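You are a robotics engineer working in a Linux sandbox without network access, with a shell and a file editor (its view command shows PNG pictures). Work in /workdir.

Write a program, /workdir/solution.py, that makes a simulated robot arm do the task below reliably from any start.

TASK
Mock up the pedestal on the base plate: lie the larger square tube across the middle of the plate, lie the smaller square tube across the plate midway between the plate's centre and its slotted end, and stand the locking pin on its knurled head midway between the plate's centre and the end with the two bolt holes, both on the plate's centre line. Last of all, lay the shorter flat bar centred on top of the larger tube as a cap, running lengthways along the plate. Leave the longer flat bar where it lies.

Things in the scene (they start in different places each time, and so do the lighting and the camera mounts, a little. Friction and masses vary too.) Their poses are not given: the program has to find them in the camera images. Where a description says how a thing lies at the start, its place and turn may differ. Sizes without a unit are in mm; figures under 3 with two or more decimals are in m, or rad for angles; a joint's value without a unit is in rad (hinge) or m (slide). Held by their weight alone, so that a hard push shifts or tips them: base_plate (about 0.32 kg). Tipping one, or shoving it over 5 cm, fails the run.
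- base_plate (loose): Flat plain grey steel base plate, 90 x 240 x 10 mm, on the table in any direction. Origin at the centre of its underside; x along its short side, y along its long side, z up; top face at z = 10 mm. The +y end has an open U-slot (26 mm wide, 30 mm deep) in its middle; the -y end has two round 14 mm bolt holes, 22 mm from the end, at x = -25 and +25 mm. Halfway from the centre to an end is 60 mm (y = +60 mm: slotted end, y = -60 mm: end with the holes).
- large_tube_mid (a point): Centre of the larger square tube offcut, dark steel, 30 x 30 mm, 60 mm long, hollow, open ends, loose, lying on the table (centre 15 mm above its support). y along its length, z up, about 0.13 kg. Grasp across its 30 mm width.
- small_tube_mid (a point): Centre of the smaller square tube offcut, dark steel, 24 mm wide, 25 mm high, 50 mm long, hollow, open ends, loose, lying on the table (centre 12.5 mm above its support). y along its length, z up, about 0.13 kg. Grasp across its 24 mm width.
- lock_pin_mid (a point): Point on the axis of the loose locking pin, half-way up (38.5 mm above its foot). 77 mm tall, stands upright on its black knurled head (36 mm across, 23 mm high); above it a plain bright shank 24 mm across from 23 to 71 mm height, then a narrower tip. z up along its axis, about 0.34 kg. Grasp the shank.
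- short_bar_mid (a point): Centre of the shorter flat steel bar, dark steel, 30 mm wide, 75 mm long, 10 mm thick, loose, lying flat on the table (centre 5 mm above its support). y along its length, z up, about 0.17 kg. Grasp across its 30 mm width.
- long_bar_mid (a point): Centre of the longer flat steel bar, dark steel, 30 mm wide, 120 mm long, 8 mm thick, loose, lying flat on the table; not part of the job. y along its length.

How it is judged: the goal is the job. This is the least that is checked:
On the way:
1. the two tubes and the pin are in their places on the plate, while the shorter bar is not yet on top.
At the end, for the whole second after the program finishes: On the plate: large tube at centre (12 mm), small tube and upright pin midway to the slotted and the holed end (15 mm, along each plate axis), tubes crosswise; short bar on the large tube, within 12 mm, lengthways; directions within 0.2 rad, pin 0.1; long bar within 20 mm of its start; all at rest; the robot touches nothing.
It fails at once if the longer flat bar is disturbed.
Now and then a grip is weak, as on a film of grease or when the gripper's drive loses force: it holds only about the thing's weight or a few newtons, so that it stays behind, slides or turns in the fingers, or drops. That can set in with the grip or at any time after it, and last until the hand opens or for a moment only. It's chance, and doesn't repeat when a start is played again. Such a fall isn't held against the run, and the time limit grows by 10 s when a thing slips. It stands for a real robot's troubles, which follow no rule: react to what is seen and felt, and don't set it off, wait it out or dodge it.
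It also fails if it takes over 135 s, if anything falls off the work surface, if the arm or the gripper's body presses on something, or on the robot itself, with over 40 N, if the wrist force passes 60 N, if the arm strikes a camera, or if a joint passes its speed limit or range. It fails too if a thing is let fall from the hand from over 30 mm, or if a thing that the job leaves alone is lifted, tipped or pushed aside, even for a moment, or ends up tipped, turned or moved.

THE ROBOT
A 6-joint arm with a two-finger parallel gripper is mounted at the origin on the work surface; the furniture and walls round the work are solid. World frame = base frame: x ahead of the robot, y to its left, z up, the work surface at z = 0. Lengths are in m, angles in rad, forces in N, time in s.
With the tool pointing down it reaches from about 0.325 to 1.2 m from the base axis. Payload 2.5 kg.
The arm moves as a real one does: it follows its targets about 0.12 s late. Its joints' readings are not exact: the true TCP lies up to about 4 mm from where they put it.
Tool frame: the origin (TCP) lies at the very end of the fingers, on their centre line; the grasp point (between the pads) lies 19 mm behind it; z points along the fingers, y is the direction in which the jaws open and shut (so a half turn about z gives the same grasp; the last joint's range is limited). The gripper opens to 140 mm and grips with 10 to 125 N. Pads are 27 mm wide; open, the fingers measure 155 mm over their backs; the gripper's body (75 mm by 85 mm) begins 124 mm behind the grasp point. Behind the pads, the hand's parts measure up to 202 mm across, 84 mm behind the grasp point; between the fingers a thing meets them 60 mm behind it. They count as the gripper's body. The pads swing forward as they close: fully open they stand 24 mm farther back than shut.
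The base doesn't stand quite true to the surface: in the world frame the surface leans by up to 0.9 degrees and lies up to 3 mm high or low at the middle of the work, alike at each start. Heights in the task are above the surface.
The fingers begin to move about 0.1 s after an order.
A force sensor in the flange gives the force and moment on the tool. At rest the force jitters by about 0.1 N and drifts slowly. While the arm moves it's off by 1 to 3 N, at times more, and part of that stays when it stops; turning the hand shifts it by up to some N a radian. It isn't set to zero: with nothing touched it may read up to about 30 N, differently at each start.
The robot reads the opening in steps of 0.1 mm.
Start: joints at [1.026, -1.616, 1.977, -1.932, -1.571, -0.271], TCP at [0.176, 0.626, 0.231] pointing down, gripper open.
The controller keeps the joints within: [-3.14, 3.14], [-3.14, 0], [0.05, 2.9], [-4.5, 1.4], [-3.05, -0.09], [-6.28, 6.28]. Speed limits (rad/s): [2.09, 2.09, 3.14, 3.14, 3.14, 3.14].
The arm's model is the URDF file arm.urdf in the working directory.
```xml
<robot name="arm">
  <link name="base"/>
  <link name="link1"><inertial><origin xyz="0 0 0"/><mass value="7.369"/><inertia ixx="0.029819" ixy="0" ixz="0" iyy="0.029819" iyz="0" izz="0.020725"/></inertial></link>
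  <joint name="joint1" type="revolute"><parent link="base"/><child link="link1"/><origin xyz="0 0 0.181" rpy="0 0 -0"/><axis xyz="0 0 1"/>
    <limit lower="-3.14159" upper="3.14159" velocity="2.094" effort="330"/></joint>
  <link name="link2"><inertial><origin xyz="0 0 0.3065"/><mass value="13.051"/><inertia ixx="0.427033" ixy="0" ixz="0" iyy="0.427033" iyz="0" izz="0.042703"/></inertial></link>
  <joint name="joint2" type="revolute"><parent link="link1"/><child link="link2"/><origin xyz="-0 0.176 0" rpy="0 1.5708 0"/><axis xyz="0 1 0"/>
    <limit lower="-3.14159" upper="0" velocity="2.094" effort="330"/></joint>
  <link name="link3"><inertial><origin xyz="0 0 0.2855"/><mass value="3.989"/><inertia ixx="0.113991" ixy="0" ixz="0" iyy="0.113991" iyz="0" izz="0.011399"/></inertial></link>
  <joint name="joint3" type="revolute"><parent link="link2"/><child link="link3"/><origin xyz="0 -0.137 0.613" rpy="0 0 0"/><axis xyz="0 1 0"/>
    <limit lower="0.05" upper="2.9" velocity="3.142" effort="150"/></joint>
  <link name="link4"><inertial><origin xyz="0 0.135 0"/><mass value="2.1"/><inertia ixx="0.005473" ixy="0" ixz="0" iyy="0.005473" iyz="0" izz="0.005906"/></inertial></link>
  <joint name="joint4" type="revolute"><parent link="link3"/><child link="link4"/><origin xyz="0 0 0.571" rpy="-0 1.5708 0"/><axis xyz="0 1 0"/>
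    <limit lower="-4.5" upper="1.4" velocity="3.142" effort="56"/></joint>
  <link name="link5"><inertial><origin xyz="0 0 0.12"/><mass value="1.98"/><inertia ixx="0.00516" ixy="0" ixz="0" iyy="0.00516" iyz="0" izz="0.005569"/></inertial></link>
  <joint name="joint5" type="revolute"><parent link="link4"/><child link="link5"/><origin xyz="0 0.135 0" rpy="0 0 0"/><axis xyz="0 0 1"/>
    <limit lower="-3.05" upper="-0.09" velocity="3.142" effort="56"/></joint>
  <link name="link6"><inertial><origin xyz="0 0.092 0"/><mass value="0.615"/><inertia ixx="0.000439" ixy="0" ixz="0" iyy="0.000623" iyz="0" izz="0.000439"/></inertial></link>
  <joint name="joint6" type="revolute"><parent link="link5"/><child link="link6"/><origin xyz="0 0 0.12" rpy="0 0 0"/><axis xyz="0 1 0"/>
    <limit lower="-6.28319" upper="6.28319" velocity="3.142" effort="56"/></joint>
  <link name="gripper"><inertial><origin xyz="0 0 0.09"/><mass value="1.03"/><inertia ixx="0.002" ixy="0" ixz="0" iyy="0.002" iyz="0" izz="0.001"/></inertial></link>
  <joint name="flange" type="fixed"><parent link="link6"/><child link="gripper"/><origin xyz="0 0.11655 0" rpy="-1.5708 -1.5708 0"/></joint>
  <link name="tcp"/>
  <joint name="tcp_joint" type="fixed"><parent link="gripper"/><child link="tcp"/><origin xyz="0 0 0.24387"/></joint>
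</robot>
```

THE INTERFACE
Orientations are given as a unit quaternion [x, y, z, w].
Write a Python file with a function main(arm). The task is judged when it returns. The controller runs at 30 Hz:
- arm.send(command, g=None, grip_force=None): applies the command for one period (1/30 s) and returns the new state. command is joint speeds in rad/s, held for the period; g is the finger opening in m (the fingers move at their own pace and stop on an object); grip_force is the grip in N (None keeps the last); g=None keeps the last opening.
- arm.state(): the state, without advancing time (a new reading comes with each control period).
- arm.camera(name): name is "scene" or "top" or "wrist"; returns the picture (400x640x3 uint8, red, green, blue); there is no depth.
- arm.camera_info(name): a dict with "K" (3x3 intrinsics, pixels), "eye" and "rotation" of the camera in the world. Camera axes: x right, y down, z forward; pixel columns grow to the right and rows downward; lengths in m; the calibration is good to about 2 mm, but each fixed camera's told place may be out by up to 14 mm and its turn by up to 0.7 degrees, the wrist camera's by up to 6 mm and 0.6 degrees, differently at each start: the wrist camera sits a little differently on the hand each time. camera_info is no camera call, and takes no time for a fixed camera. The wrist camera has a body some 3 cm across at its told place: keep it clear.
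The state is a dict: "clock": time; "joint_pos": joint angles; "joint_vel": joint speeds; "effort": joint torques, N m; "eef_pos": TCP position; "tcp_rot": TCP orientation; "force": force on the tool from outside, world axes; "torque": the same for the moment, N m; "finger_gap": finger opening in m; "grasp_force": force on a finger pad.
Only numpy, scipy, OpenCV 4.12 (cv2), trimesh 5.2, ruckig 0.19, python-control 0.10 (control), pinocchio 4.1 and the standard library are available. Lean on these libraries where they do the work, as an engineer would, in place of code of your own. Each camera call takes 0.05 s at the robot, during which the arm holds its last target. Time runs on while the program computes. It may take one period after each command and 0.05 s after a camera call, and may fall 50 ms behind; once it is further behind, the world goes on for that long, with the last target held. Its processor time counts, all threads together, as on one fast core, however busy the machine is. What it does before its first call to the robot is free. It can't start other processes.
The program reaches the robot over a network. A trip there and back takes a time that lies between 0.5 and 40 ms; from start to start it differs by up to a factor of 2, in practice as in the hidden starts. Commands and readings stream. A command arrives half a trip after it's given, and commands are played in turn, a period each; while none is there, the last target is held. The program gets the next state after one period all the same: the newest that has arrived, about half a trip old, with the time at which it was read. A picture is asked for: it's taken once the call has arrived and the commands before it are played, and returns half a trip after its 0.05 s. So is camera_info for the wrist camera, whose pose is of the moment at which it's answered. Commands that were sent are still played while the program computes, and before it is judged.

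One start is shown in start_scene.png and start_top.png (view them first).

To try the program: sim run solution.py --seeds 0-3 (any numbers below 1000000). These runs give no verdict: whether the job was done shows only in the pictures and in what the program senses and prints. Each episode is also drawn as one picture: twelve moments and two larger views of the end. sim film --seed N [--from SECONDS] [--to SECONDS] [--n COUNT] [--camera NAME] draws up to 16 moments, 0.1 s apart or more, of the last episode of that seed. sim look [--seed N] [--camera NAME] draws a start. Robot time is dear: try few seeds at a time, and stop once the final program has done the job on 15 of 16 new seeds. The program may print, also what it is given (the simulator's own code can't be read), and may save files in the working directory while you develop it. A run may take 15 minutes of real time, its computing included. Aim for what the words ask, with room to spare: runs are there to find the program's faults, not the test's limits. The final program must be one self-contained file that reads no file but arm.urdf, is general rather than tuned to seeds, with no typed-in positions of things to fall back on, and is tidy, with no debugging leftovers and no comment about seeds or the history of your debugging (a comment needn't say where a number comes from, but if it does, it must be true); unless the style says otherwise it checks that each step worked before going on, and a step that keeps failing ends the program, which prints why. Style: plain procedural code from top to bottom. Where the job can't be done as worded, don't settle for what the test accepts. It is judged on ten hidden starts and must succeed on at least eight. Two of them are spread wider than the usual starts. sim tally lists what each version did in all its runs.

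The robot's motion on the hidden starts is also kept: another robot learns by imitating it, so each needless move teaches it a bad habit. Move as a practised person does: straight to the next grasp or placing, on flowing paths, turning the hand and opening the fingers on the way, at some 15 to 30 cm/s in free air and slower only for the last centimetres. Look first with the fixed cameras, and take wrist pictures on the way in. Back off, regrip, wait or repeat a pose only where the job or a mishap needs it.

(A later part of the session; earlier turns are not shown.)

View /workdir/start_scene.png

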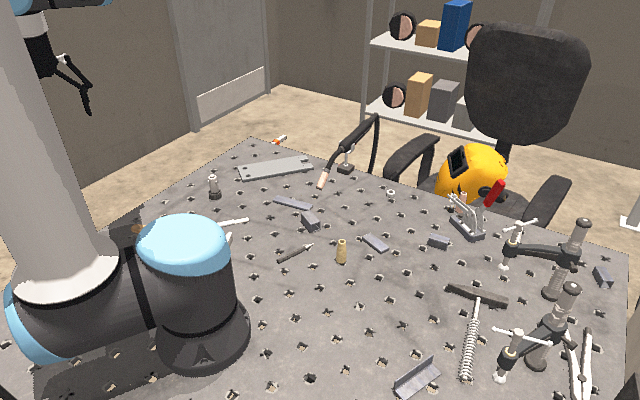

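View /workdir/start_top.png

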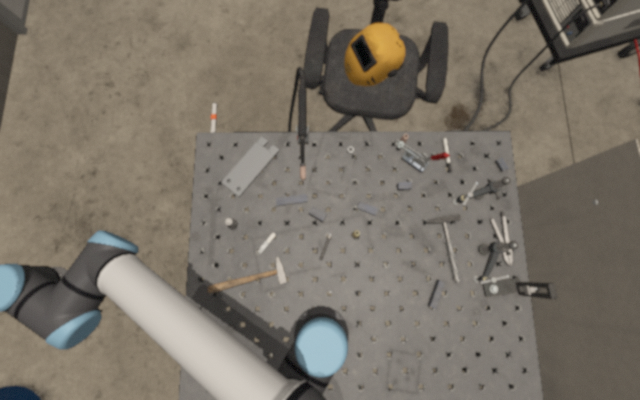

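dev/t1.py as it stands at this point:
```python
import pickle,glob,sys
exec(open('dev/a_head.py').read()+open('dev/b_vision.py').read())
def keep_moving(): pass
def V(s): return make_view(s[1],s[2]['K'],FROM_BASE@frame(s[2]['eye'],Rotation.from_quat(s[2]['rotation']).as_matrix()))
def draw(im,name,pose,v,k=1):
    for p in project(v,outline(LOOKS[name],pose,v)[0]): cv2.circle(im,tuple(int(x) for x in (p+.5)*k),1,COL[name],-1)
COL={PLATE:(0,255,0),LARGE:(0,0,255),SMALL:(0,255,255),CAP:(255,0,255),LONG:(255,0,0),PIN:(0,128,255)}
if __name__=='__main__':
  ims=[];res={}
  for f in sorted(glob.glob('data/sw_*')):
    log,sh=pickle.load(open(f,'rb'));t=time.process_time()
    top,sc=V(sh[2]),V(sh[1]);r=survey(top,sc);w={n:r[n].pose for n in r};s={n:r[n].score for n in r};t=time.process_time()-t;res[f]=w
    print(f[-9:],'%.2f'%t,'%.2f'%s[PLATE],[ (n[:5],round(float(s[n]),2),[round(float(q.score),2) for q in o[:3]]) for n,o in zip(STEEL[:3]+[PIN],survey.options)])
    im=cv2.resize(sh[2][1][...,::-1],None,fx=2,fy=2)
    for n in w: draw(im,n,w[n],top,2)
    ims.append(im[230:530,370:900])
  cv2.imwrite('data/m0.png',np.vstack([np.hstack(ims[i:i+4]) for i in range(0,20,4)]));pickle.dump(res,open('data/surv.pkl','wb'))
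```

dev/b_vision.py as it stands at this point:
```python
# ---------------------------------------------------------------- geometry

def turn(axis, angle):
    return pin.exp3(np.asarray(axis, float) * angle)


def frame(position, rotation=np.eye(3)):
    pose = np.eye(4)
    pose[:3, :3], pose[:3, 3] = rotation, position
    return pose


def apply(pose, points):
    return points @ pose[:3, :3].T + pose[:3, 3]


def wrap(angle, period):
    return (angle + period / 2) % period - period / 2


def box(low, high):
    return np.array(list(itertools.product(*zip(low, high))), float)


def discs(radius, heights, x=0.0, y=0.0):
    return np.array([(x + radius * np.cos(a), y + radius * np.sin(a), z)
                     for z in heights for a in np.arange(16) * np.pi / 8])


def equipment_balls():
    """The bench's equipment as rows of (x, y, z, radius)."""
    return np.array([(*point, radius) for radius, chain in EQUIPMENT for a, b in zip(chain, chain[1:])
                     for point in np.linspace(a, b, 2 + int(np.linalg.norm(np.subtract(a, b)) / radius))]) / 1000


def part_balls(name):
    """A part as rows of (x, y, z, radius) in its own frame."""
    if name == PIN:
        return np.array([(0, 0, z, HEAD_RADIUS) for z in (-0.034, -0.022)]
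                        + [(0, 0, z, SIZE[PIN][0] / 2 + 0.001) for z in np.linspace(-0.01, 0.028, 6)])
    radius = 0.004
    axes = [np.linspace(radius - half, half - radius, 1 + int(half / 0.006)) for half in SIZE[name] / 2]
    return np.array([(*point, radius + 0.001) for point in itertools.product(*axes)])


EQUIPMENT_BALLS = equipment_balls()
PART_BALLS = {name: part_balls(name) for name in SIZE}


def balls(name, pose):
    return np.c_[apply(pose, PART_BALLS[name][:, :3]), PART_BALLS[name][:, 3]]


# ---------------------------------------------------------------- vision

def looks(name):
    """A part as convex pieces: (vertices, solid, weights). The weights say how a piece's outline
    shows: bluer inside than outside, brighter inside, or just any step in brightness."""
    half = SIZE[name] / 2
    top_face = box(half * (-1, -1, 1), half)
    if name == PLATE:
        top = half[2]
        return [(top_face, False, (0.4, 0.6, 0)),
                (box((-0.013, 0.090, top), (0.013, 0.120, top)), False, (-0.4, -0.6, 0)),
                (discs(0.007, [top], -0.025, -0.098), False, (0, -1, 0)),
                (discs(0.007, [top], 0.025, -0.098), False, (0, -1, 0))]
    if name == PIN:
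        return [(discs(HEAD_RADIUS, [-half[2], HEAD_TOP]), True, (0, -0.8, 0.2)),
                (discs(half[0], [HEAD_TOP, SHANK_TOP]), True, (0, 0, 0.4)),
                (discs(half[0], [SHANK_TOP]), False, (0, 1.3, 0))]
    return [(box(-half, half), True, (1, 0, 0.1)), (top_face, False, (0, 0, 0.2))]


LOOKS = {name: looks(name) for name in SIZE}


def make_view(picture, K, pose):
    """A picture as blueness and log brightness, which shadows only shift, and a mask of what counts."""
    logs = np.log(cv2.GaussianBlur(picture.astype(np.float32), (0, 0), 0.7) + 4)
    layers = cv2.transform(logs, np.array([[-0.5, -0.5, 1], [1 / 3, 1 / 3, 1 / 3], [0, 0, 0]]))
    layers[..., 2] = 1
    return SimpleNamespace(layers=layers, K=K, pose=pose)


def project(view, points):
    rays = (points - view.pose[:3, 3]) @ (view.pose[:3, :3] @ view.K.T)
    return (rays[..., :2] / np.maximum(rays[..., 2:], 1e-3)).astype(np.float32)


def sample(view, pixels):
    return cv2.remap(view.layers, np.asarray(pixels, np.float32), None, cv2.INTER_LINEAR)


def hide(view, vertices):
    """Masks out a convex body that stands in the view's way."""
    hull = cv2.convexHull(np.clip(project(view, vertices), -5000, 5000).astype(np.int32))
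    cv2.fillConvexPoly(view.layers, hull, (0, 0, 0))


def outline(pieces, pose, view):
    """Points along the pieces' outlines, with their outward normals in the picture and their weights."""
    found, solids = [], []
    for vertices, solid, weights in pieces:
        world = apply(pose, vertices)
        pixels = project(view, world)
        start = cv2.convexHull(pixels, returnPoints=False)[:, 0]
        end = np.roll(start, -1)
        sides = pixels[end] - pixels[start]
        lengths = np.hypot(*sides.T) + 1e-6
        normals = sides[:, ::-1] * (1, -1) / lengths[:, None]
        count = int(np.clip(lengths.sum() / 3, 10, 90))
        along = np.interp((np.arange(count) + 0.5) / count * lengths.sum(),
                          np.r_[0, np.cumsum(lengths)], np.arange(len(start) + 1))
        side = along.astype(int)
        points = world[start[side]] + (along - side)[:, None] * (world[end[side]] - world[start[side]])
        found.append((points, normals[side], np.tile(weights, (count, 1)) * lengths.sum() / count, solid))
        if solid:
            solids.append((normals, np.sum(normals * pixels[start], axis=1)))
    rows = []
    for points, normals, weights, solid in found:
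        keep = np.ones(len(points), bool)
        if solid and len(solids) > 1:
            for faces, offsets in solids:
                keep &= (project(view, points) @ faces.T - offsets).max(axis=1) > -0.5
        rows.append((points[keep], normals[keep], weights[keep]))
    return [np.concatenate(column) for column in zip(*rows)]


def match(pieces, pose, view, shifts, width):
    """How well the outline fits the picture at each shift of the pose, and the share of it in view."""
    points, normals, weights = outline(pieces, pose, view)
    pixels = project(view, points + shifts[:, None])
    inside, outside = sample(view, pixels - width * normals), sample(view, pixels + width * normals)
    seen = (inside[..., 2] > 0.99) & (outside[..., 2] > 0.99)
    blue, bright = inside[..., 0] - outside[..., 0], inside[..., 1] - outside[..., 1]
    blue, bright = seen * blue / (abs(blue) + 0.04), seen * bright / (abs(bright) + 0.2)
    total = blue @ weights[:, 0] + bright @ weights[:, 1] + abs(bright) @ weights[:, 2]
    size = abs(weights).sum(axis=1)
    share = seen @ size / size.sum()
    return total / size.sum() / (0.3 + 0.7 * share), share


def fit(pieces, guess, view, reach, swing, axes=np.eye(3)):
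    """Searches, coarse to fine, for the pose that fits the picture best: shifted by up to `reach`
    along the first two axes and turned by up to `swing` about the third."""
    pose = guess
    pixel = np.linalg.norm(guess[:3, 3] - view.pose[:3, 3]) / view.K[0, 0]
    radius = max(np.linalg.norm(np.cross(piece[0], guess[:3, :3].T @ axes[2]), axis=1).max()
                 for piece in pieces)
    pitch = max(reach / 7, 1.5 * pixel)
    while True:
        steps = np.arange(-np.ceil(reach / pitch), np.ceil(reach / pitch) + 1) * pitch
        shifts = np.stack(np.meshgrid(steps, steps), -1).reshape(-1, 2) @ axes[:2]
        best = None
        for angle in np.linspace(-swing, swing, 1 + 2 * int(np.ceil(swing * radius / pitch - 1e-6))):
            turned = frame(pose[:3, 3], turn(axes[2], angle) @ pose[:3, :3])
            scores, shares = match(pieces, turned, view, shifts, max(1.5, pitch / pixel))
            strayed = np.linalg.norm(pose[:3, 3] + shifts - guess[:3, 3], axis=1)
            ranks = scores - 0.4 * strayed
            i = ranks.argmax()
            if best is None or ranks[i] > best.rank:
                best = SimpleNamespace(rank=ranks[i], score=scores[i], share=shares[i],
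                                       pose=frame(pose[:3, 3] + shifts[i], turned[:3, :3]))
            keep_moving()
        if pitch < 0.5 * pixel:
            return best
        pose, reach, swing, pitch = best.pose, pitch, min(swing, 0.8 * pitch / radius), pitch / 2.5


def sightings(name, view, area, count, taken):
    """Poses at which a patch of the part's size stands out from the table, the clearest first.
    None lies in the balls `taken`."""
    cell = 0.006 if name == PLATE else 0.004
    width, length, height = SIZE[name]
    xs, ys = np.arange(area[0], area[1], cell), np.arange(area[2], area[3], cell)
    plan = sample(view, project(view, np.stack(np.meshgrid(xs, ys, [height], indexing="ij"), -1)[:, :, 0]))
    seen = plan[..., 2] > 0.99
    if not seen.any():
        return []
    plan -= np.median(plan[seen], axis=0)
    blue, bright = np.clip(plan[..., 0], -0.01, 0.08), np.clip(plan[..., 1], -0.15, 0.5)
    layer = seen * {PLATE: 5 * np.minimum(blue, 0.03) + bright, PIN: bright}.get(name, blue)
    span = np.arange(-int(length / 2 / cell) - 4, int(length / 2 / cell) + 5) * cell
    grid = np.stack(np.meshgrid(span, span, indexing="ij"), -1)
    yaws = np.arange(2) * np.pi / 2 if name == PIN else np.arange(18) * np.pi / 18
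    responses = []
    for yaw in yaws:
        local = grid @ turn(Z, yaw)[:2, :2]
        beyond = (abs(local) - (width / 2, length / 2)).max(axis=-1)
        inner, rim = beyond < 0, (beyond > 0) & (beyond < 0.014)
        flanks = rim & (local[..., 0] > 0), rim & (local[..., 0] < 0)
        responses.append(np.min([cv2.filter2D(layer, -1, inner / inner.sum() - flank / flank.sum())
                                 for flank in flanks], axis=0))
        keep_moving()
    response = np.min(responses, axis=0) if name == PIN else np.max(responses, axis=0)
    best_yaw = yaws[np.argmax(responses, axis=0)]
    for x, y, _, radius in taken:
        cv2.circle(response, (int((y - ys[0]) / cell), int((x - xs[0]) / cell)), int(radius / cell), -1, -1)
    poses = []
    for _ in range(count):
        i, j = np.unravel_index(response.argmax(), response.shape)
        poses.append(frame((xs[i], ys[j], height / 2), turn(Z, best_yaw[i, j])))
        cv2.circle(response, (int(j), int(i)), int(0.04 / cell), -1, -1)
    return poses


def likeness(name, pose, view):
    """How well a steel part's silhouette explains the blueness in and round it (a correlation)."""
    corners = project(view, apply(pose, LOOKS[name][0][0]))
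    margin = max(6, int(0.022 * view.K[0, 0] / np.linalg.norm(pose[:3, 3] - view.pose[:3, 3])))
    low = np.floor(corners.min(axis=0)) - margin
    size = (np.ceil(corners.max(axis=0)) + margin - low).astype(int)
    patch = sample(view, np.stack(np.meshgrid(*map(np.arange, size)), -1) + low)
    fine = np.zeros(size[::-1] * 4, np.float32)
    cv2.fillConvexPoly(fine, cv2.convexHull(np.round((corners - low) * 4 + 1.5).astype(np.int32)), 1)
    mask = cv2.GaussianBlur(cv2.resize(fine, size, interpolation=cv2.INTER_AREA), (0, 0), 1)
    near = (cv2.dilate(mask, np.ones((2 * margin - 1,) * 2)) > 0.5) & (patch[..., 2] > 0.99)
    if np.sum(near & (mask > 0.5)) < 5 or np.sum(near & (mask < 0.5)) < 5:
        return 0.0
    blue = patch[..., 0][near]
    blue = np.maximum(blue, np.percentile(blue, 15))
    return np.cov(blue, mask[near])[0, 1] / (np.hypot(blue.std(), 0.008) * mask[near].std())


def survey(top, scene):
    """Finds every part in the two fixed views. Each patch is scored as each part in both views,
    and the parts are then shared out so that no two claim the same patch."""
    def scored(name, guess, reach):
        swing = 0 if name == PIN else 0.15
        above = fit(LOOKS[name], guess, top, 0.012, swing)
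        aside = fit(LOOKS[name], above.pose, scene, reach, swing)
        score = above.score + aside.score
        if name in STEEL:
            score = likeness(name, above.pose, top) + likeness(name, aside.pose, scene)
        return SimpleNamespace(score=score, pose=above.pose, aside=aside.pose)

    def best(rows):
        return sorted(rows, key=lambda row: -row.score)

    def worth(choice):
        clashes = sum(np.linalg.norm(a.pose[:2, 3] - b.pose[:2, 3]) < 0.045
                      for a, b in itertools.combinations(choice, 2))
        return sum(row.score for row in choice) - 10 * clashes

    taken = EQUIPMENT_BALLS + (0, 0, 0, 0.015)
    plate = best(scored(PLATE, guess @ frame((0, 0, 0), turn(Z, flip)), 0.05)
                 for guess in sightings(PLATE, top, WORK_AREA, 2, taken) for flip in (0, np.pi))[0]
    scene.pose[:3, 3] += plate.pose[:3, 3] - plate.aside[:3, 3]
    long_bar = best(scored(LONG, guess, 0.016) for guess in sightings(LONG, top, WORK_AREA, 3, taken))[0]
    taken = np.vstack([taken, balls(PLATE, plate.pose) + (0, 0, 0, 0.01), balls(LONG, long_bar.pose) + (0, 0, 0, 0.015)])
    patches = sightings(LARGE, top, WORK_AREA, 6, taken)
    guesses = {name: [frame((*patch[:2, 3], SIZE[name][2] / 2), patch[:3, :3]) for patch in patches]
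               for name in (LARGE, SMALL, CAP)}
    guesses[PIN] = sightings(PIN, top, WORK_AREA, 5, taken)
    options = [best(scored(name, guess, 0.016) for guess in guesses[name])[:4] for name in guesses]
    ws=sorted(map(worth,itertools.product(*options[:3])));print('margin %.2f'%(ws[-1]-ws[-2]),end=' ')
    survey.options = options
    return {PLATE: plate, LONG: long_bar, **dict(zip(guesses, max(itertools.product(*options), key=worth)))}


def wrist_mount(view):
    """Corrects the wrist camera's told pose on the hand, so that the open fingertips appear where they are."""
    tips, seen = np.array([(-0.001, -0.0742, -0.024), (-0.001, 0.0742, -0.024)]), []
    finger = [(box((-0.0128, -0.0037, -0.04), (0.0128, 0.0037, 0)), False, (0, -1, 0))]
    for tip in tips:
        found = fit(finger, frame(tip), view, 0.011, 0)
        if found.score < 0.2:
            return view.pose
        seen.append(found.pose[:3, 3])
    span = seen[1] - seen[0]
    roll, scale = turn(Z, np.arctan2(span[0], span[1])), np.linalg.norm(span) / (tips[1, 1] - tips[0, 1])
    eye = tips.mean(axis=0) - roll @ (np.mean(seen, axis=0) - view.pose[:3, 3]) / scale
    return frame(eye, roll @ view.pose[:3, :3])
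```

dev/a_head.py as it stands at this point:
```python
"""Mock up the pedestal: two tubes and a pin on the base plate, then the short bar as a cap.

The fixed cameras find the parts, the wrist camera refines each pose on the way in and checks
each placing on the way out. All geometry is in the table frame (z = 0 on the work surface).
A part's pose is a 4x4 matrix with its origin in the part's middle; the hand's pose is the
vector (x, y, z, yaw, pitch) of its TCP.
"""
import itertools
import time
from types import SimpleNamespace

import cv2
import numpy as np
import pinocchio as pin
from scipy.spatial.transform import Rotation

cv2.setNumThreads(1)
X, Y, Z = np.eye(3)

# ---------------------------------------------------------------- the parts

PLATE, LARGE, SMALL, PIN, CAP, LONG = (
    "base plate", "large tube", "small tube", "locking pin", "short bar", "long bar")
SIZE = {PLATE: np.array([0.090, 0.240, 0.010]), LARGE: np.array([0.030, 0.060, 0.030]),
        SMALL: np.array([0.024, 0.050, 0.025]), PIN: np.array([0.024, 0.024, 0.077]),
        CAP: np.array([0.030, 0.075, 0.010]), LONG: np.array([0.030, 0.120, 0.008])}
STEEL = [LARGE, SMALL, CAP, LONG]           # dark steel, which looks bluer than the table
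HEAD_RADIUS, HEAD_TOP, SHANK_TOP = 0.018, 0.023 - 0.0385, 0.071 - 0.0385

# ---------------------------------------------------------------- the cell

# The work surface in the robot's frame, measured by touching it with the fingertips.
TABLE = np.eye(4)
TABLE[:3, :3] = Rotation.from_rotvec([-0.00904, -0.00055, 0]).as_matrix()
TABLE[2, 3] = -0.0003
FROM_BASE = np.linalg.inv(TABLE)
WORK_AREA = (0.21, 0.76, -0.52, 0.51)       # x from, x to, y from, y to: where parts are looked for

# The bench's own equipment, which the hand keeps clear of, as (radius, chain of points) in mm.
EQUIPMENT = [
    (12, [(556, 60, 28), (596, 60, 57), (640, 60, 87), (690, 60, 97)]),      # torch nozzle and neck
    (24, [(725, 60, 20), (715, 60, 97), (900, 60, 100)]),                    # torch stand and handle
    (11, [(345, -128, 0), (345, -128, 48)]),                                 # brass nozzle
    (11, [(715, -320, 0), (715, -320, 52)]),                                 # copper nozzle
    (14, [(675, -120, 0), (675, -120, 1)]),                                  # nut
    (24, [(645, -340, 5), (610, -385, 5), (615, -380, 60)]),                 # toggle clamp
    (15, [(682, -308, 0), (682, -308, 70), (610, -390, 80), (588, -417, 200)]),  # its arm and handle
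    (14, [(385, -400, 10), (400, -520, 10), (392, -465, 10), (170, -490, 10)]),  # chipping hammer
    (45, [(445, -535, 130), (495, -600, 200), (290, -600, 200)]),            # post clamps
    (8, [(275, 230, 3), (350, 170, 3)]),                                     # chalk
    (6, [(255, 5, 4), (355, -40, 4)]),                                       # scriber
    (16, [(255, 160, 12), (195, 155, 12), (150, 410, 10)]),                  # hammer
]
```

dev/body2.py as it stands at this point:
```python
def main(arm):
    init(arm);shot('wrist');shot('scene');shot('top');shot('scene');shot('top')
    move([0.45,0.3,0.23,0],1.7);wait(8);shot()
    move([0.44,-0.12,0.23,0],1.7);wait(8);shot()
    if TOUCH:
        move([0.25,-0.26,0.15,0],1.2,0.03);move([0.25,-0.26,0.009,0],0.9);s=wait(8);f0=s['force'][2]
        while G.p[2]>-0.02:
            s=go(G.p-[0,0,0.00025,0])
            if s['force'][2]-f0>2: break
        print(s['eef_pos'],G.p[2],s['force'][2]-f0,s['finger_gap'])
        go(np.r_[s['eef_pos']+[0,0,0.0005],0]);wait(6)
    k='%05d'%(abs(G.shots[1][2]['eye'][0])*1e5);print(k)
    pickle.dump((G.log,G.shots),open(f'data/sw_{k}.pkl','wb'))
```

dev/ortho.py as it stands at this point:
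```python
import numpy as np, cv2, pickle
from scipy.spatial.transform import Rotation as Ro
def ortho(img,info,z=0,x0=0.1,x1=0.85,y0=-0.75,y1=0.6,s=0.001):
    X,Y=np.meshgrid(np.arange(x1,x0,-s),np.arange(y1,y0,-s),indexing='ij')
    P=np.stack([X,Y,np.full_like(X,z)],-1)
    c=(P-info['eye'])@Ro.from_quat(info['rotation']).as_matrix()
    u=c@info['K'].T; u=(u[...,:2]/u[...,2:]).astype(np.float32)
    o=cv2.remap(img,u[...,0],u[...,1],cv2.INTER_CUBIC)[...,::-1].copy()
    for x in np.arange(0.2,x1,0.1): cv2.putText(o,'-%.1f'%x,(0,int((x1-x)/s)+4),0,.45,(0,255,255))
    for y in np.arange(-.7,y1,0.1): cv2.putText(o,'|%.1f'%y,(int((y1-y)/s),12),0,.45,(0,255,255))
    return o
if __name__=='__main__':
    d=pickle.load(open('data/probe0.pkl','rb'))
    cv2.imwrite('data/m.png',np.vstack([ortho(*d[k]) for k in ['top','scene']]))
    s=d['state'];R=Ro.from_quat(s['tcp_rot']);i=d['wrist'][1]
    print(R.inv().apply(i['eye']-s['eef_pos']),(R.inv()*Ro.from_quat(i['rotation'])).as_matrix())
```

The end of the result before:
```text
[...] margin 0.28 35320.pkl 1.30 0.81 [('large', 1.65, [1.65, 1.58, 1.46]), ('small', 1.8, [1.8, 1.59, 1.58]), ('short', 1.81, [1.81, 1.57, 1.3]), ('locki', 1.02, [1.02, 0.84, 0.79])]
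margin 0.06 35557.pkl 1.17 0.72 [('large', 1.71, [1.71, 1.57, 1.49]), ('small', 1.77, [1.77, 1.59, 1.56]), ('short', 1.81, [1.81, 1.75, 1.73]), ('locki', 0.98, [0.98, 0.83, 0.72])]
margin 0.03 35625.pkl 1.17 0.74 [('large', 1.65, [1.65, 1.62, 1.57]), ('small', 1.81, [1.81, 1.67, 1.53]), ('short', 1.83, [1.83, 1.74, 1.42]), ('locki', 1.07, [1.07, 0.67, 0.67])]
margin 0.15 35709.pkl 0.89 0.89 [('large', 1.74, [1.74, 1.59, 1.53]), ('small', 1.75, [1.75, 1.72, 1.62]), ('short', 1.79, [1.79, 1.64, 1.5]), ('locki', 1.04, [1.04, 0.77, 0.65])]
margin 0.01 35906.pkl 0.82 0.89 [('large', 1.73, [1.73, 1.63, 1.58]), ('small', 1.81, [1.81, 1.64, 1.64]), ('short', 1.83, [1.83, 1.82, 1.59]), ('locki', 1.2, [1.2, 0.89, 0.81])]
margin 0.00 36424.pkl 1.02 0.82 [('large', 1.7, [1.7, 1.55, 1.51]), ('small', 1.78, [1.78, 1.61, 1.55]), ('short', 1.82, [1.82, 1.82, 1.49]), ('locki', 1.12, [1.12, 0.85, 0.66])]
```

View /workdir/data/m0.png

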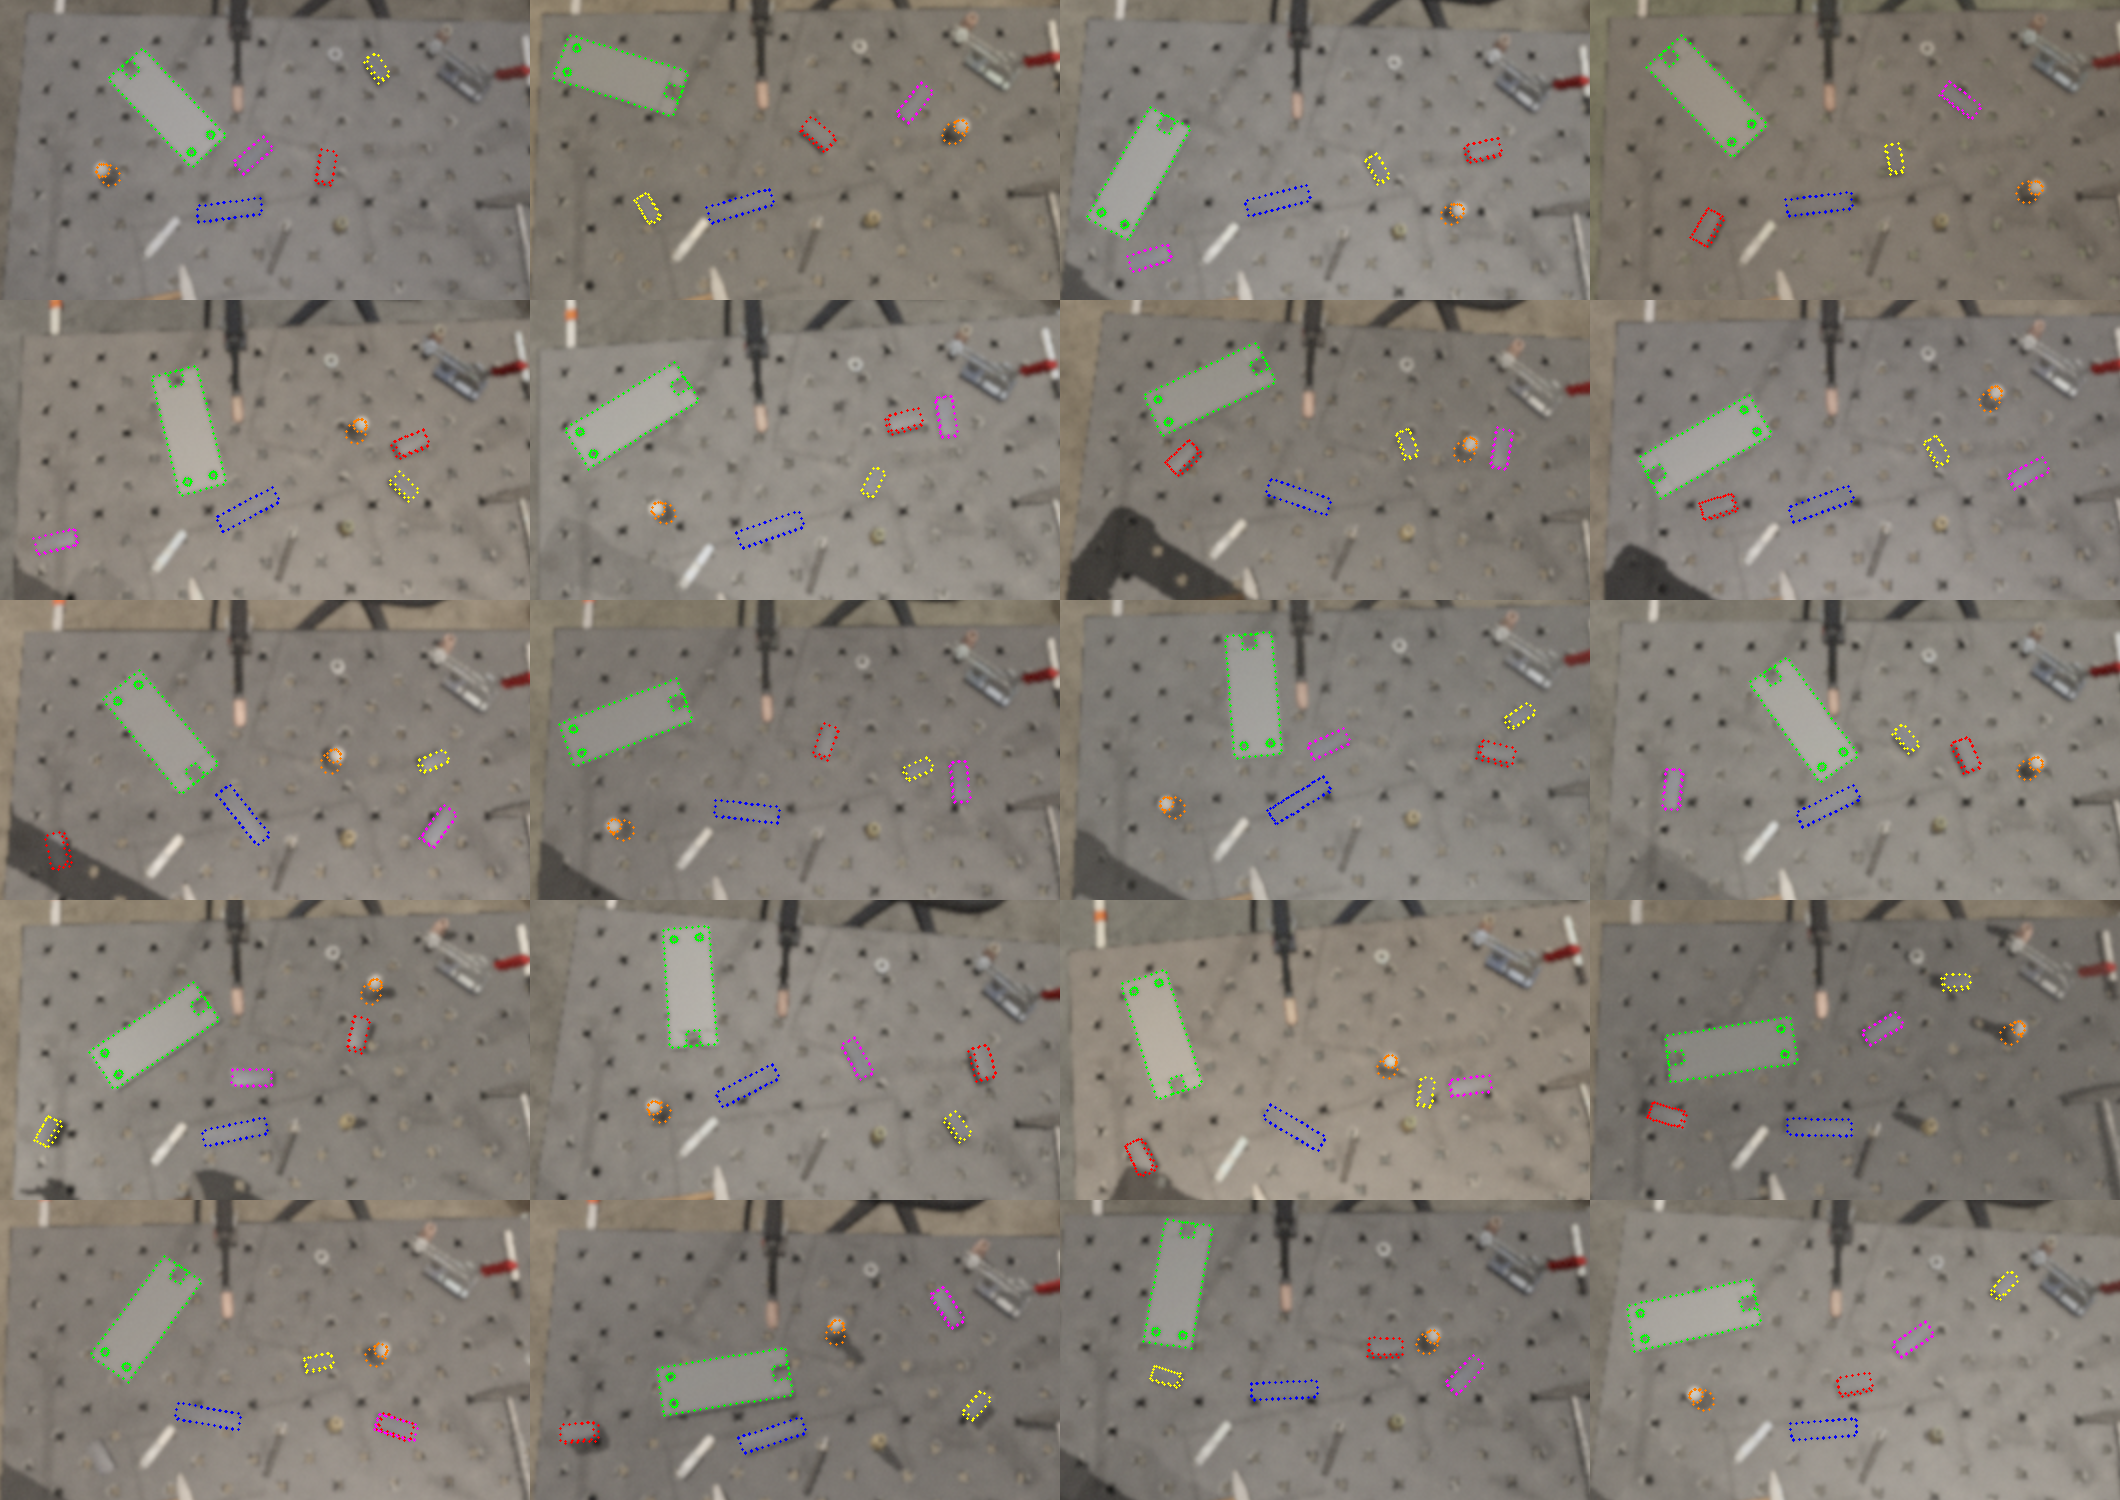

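```bash
cd /workdir; python3 - <<'E'
v=open('dev/b_vision.py').read()
v=v.replace('''    for x, y, _, radius in taken:
''','''    response[response < cv2.dilate(response, np.ones((7, 7)))] = -1
    for x, y, _, radius in taken:
''')
a=v.index("    def worth(");b=v.index("    taken = EQUIPMENT_BALLS +")
v=v[:a]+v[b:]
a=v.index("    patches = sightings(LARGE");b=v.index("def wrist_mount")
v=v[:a]+'''    lock_pin = best(scored(PIN, guess, 0.016) for guess in sightings(PIN, top, WORK_AREA, 5, taken))[0]
    patches = sightings(LARGE, top, WORK_AREA, 4, taken)
    taken = np.vstack([taken] + [(*patch[:3, 3], 0.05) for patch in patches])
    patches += sightings(LARGE, scene, WORK_AREA, 2, taken)
    names = LARGE, SMALL, CAP
    table = [[scored(name, frame((*patch[:2, 3], SIZE[name][2] / 2), patch[:3, :3]), 0.016)
              for patch in patches] for name in names]
    _, chosen = linear_sum_assignment([[row.score for row in rows] for rows in table], maximize=True)
    ws=sorted(sum(table[i][j].score for i,j in enumerate(p)) for p in itertools.permutations(range(6),3));print('margin %.2f'%(ws[-1]-ws[-2]),end=' ');survey.options=[best(t) for t in table]
    return {PLATE: plate, LONG: long_bar, PIN: lock_pin,
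            **{name: rows[i] for name, rows, i in zip(names, table, chosen)}}


'''+v[b:]
open('dev/b_vision.py','w').write(v)
E
sed -i 's/^from scipy.spatial/from scipy.optimize import linear_sum_assignment\nfrom scipy.spatial/' dev/a_head.py;  python3 dev/t1.py
```

View /workdir/data/m0.png

```text
margin 0.38 32330.pkl 0.87 0.82 [('large', 1.71, [1.71, 1.63, 1.52]), ('small', 1.82, [1.82, 1.57, 1.52]), ('short', 1.82, [1.82, 1.65, 1.59])]
margin 0.25 32335.pkl 0.86 0.76 [('large', 1.71, [1.71, 1.66, 1.6]), ('small', 1.84, [1.84, 1.66, 1.64]), ('short', 1.83, [1.83, 1.68, 1.62])]
margin 0.44 32813.pkl 0.86 0.84 [('large', 1.75, [1.75, 1.6, 1.4]), ('small', 1.83, [1.83, 1.54, 1.35]), ('short', 1.66, [1.66, 1.61, 1.37])]
margin 0.29 33085.pkl 0.92 0.82 [('large', 1.71, [1.71, 1.64, 1.57]), ('small', 1.85, [1.85, 1.73, 1.5]), ('short', 1.8, [1.8, 1.62, 1.51])]
margin 0.40 33225.pkl 1.09 0.88 [('large', 1.63, [1.63, 1.58, 1.54]), ('small', 1.81, [1.81, 1.67, 1.46]), ('short', 1.84, [1.84, 1.58, 1.3])]
margin 0.03 33235.pkl 1.23 0.83 [('large', 0.96, [1.66, 1.59, 0.96]), ('small', 1.8, [1.81, 1.8, 1.09]), ('short', 1.81, [1.81, 1.45, 1.04])]
margin 0.24 33555.pkl 1.11 0.85 [('large', 1.65, [1.65, 1.65, 1.65]), ('small', 1.81, [1.81, 1.78, 1.47]), ('short', 1.8, [1.8, 1.58, 1.44])]
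margin 0.24 33803.pkl 1.38 0.83 [('large', 1.63, [1.67, 1.63, 1.49]), ('small', 1.85, [1.85, 1.58, 1.57]), ('short', 1.82, [1.82, 1.66, 1.45])]
margin 0.35 33968.pkl 1.39 0.74 [('large', 1.48, [1.61, 1.59, 1.48]), ('small', 1.82, [1.82, 1.64, 1.29]), ('short', 1.83, [1.83, 1.42, 1.37])]
margin 0.25 34015.pkl 1.21 0.77 [('large', 1.74, [1.75, 1.74, 1.5]), ('small', 1.79, [1.8, 1.79, 1.62]), ('short', 1.85, [1.85, 1.59, 1.37])]
margin 0.51 34235.pkl 1.35 0.77 [('large', 1.67, [1.67, 1.38, 1.36]), ('small', 1.73, [1.73, 1.6, 1.51]), ('short', 1.8, [1.8, 1.44, 1.12])]
margin 0.26 34401.pkl 1.29 0.91 [('large', 1.72, [1.72, 1.67, 1.52]), ('small', 1.85, [1.85, 1.65, 1.64]), ('short', 1.82, [1.82, 1.68, 1.67])]
margin 0.33 35020.pkl 0.87 0.86 [('large', 1.71, [1.71, 1.66, 1.58]), ('small', 1.82, [1.82, 1.67, 1.54]), ('short', 1.82, [1.82, 1.6, 1.34])]
margin 0.12 35133.pkl 0.80 0.83 [('large', 1.73, [1.79, 1.73, 1.68]), ('small', 1.83, [1.83, 1.83, 1.5]), ('short', 1.84, [1.84, 1.66, 1.66])]
margin 0.01 35320.pkl 1.05 0.81 [('large', 0.95, [1.58, 1.46, 0.95]), ('small', 1.8, [1.8, 1.59, 1.16]), ('short', 1.81, [1.81, 1.3, 0.98])]
margin 0.31 35557.pkl 1.05 0.72 [('large', 1.71, [1.71, 1.57, 1.49]), ('small', 1.77, [1.77, 1.59, 1.56]), ('short', 1.81, [1.81, 1.65, 1.51])]
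margin 0.16 35625.pkl 0.84 0.74 [('large', 0.87, [1.65, 1.62, 0.87]), ('small', 1.81, [1.81, 1.67, 0.85]), ('short', 1.83, [1.83, 1.42, 0.89])]
margin 0.31 35709.pkl 0.94 0.89 [('large', 1.74, [1.74, 1.59, 1.53]), ('small', 1.75, [1.75, 1.72, 1.55]), ('short', 1.79, [1.79, 1.5, 1.39])]
margin 0.32 35906.pkl 1.16 0.89 [('large', 1.73, [1.73, 1.63, 1.58]), ('small', 1.81, [1.81, 1.64, 1.6]), ('short', 1.82, [1.82, 1.59, 1.42])]
margin 0.31 36424.pkl 1.02 0.82 [('large', 1.7, [1.7, 1.55, 1.51]), ('small', 1.78, [1.78, 1.61, 1.55]), ('short', 1.82, [1.82, 1.49, 1.48])]
```

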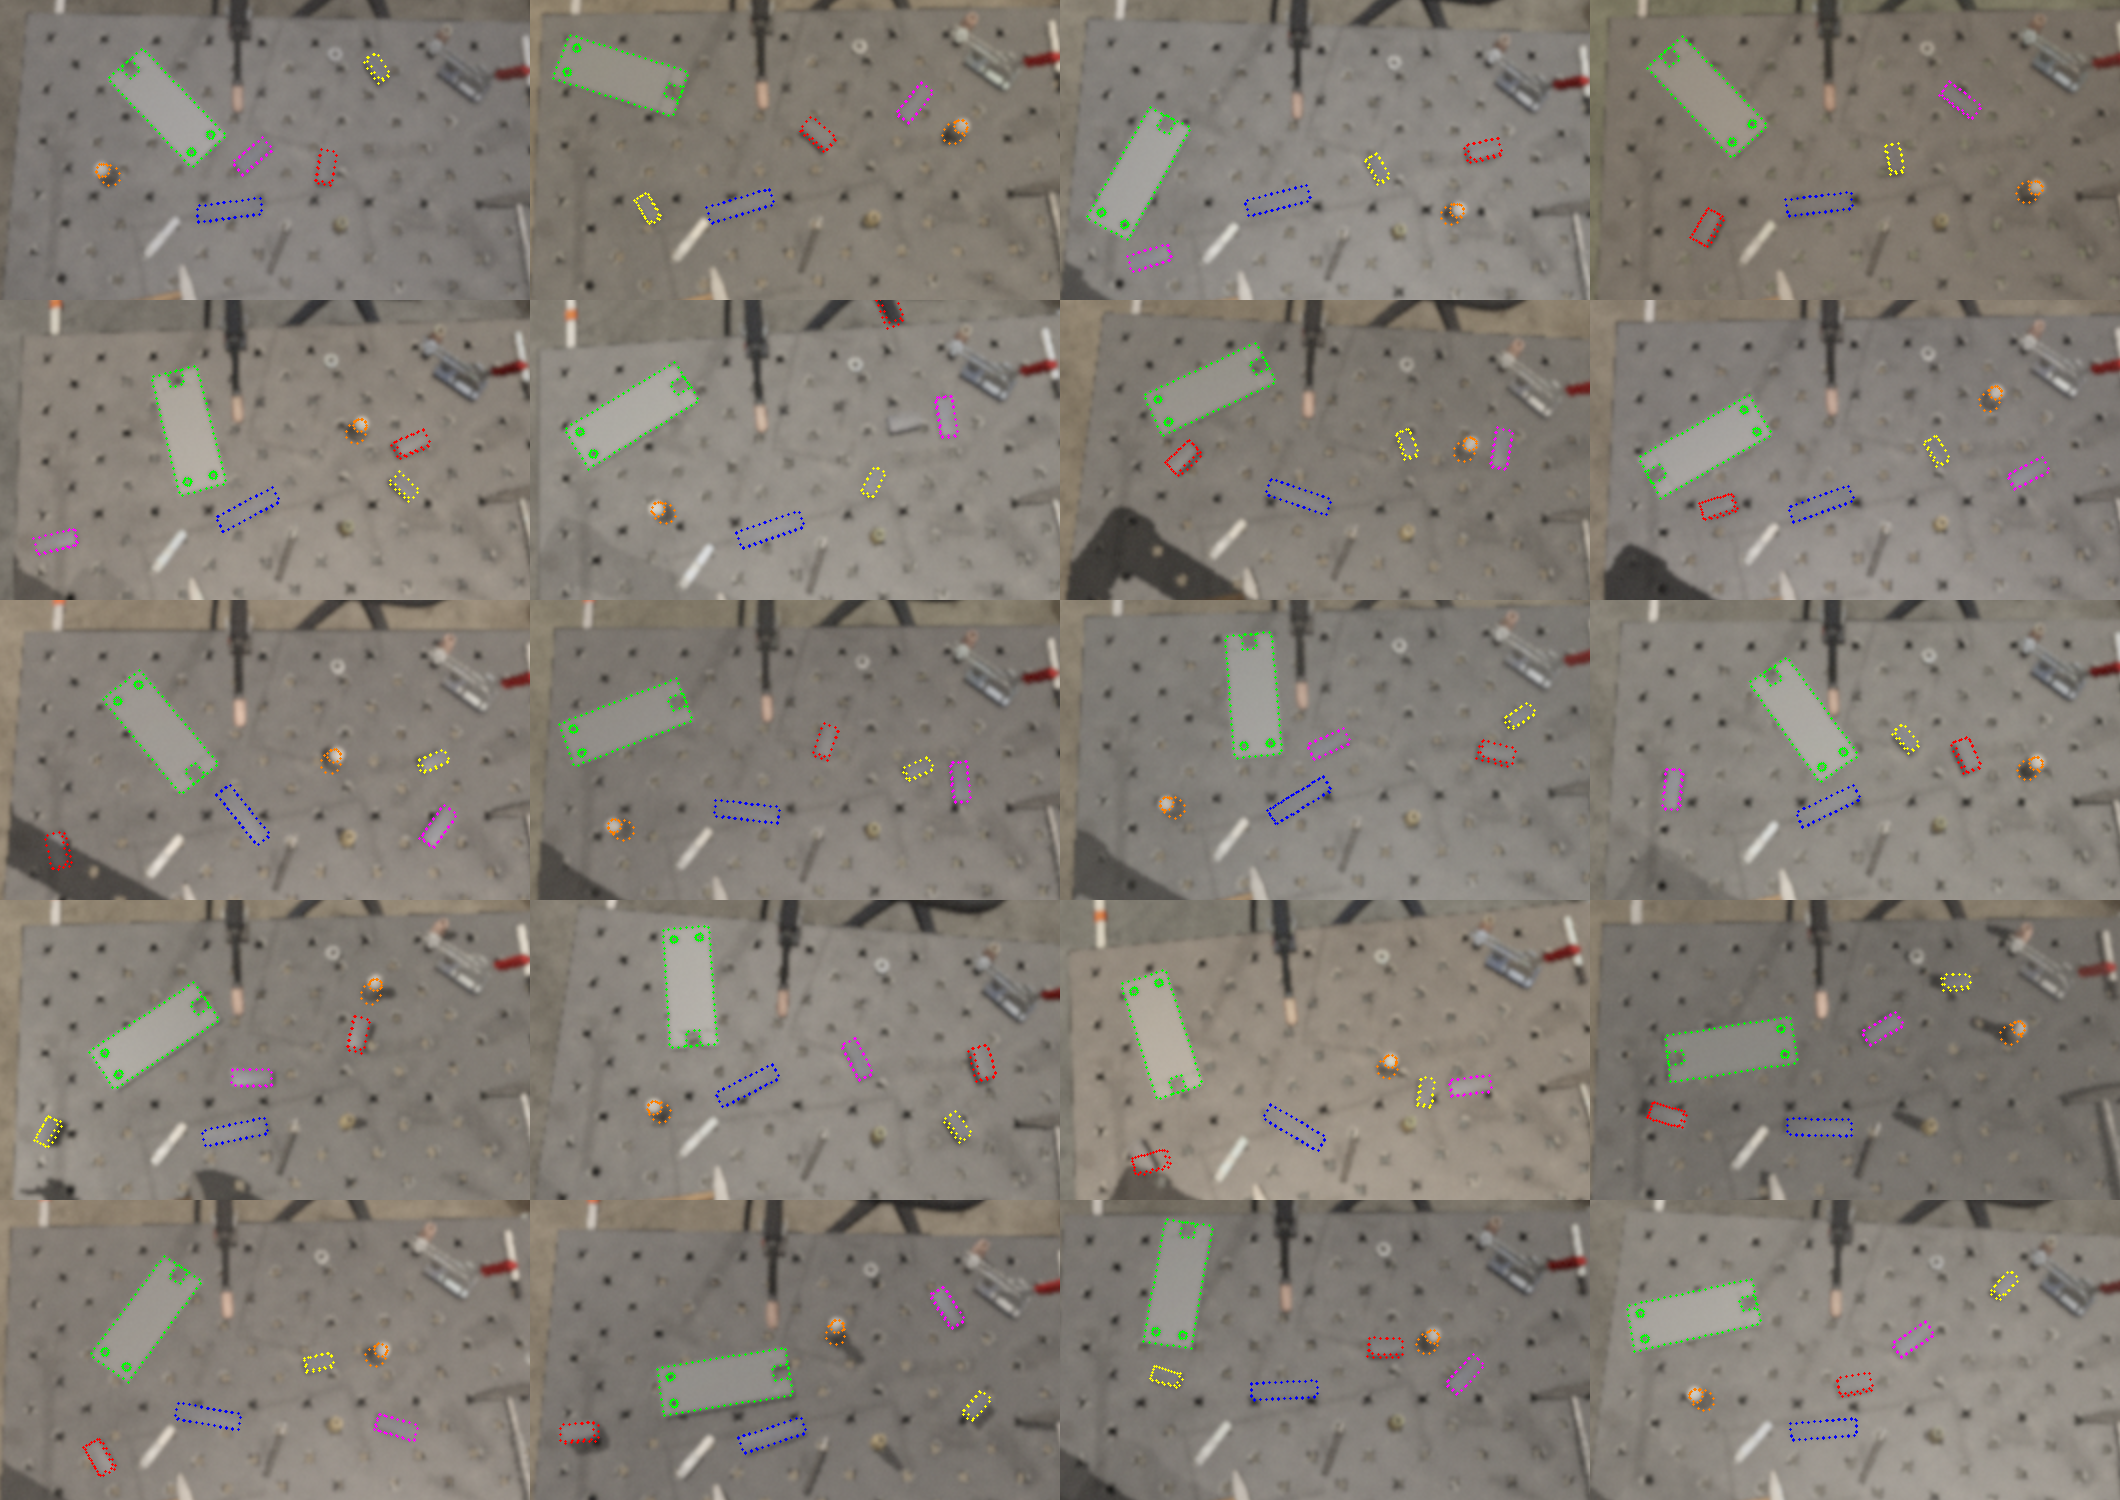

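```bash
cd /workdir; cat > dev/t7.py <<'E'
import sys;sys.path.insert(0,'dev')
from t1 import *
rows=[]
for k in ('33235','35320','35625','32813'):
    log,sh=pickle.load(open(f'data/sw_{k}.pkl','rb'));r=[]
    for s in (sh[2],sh[1]):
        v=V(s);xs,ys=np.arange(.8,.2,-.001),np.arange(.52,-.52,-.001);P=np.stack(np.meshgrid(xs,ys,[.03],indexing='ij'),-1)[:,:,0]
        b=sample(v,project(v,P))[...,0];im=cv2.cvtColor(np.clip((b-np.median(b))*1500+60,0,255).astype(np.uint8),cv2.COLOR_GRAY2BGR)
        for i,p in enumerate(sightings(LARGE,v,WORK_AREA,12,EQUIPMENT_BALLS + (0, 0, 0, 0.015))): cv2.putText(im,str(i),(int((.52-p[1,3])*1000),int((.8-p[0,3])*1000)),0,.7,(0,0,255),2)
        r.append(im)
    rows.append(np.hstack(r))
cv2.imwrite('data/m.png',cv2.resize(np.vstack(rows),None,fx=.7,fy=.7))
E
python3 dev/t7.py
```

View /workdir/data/m.png

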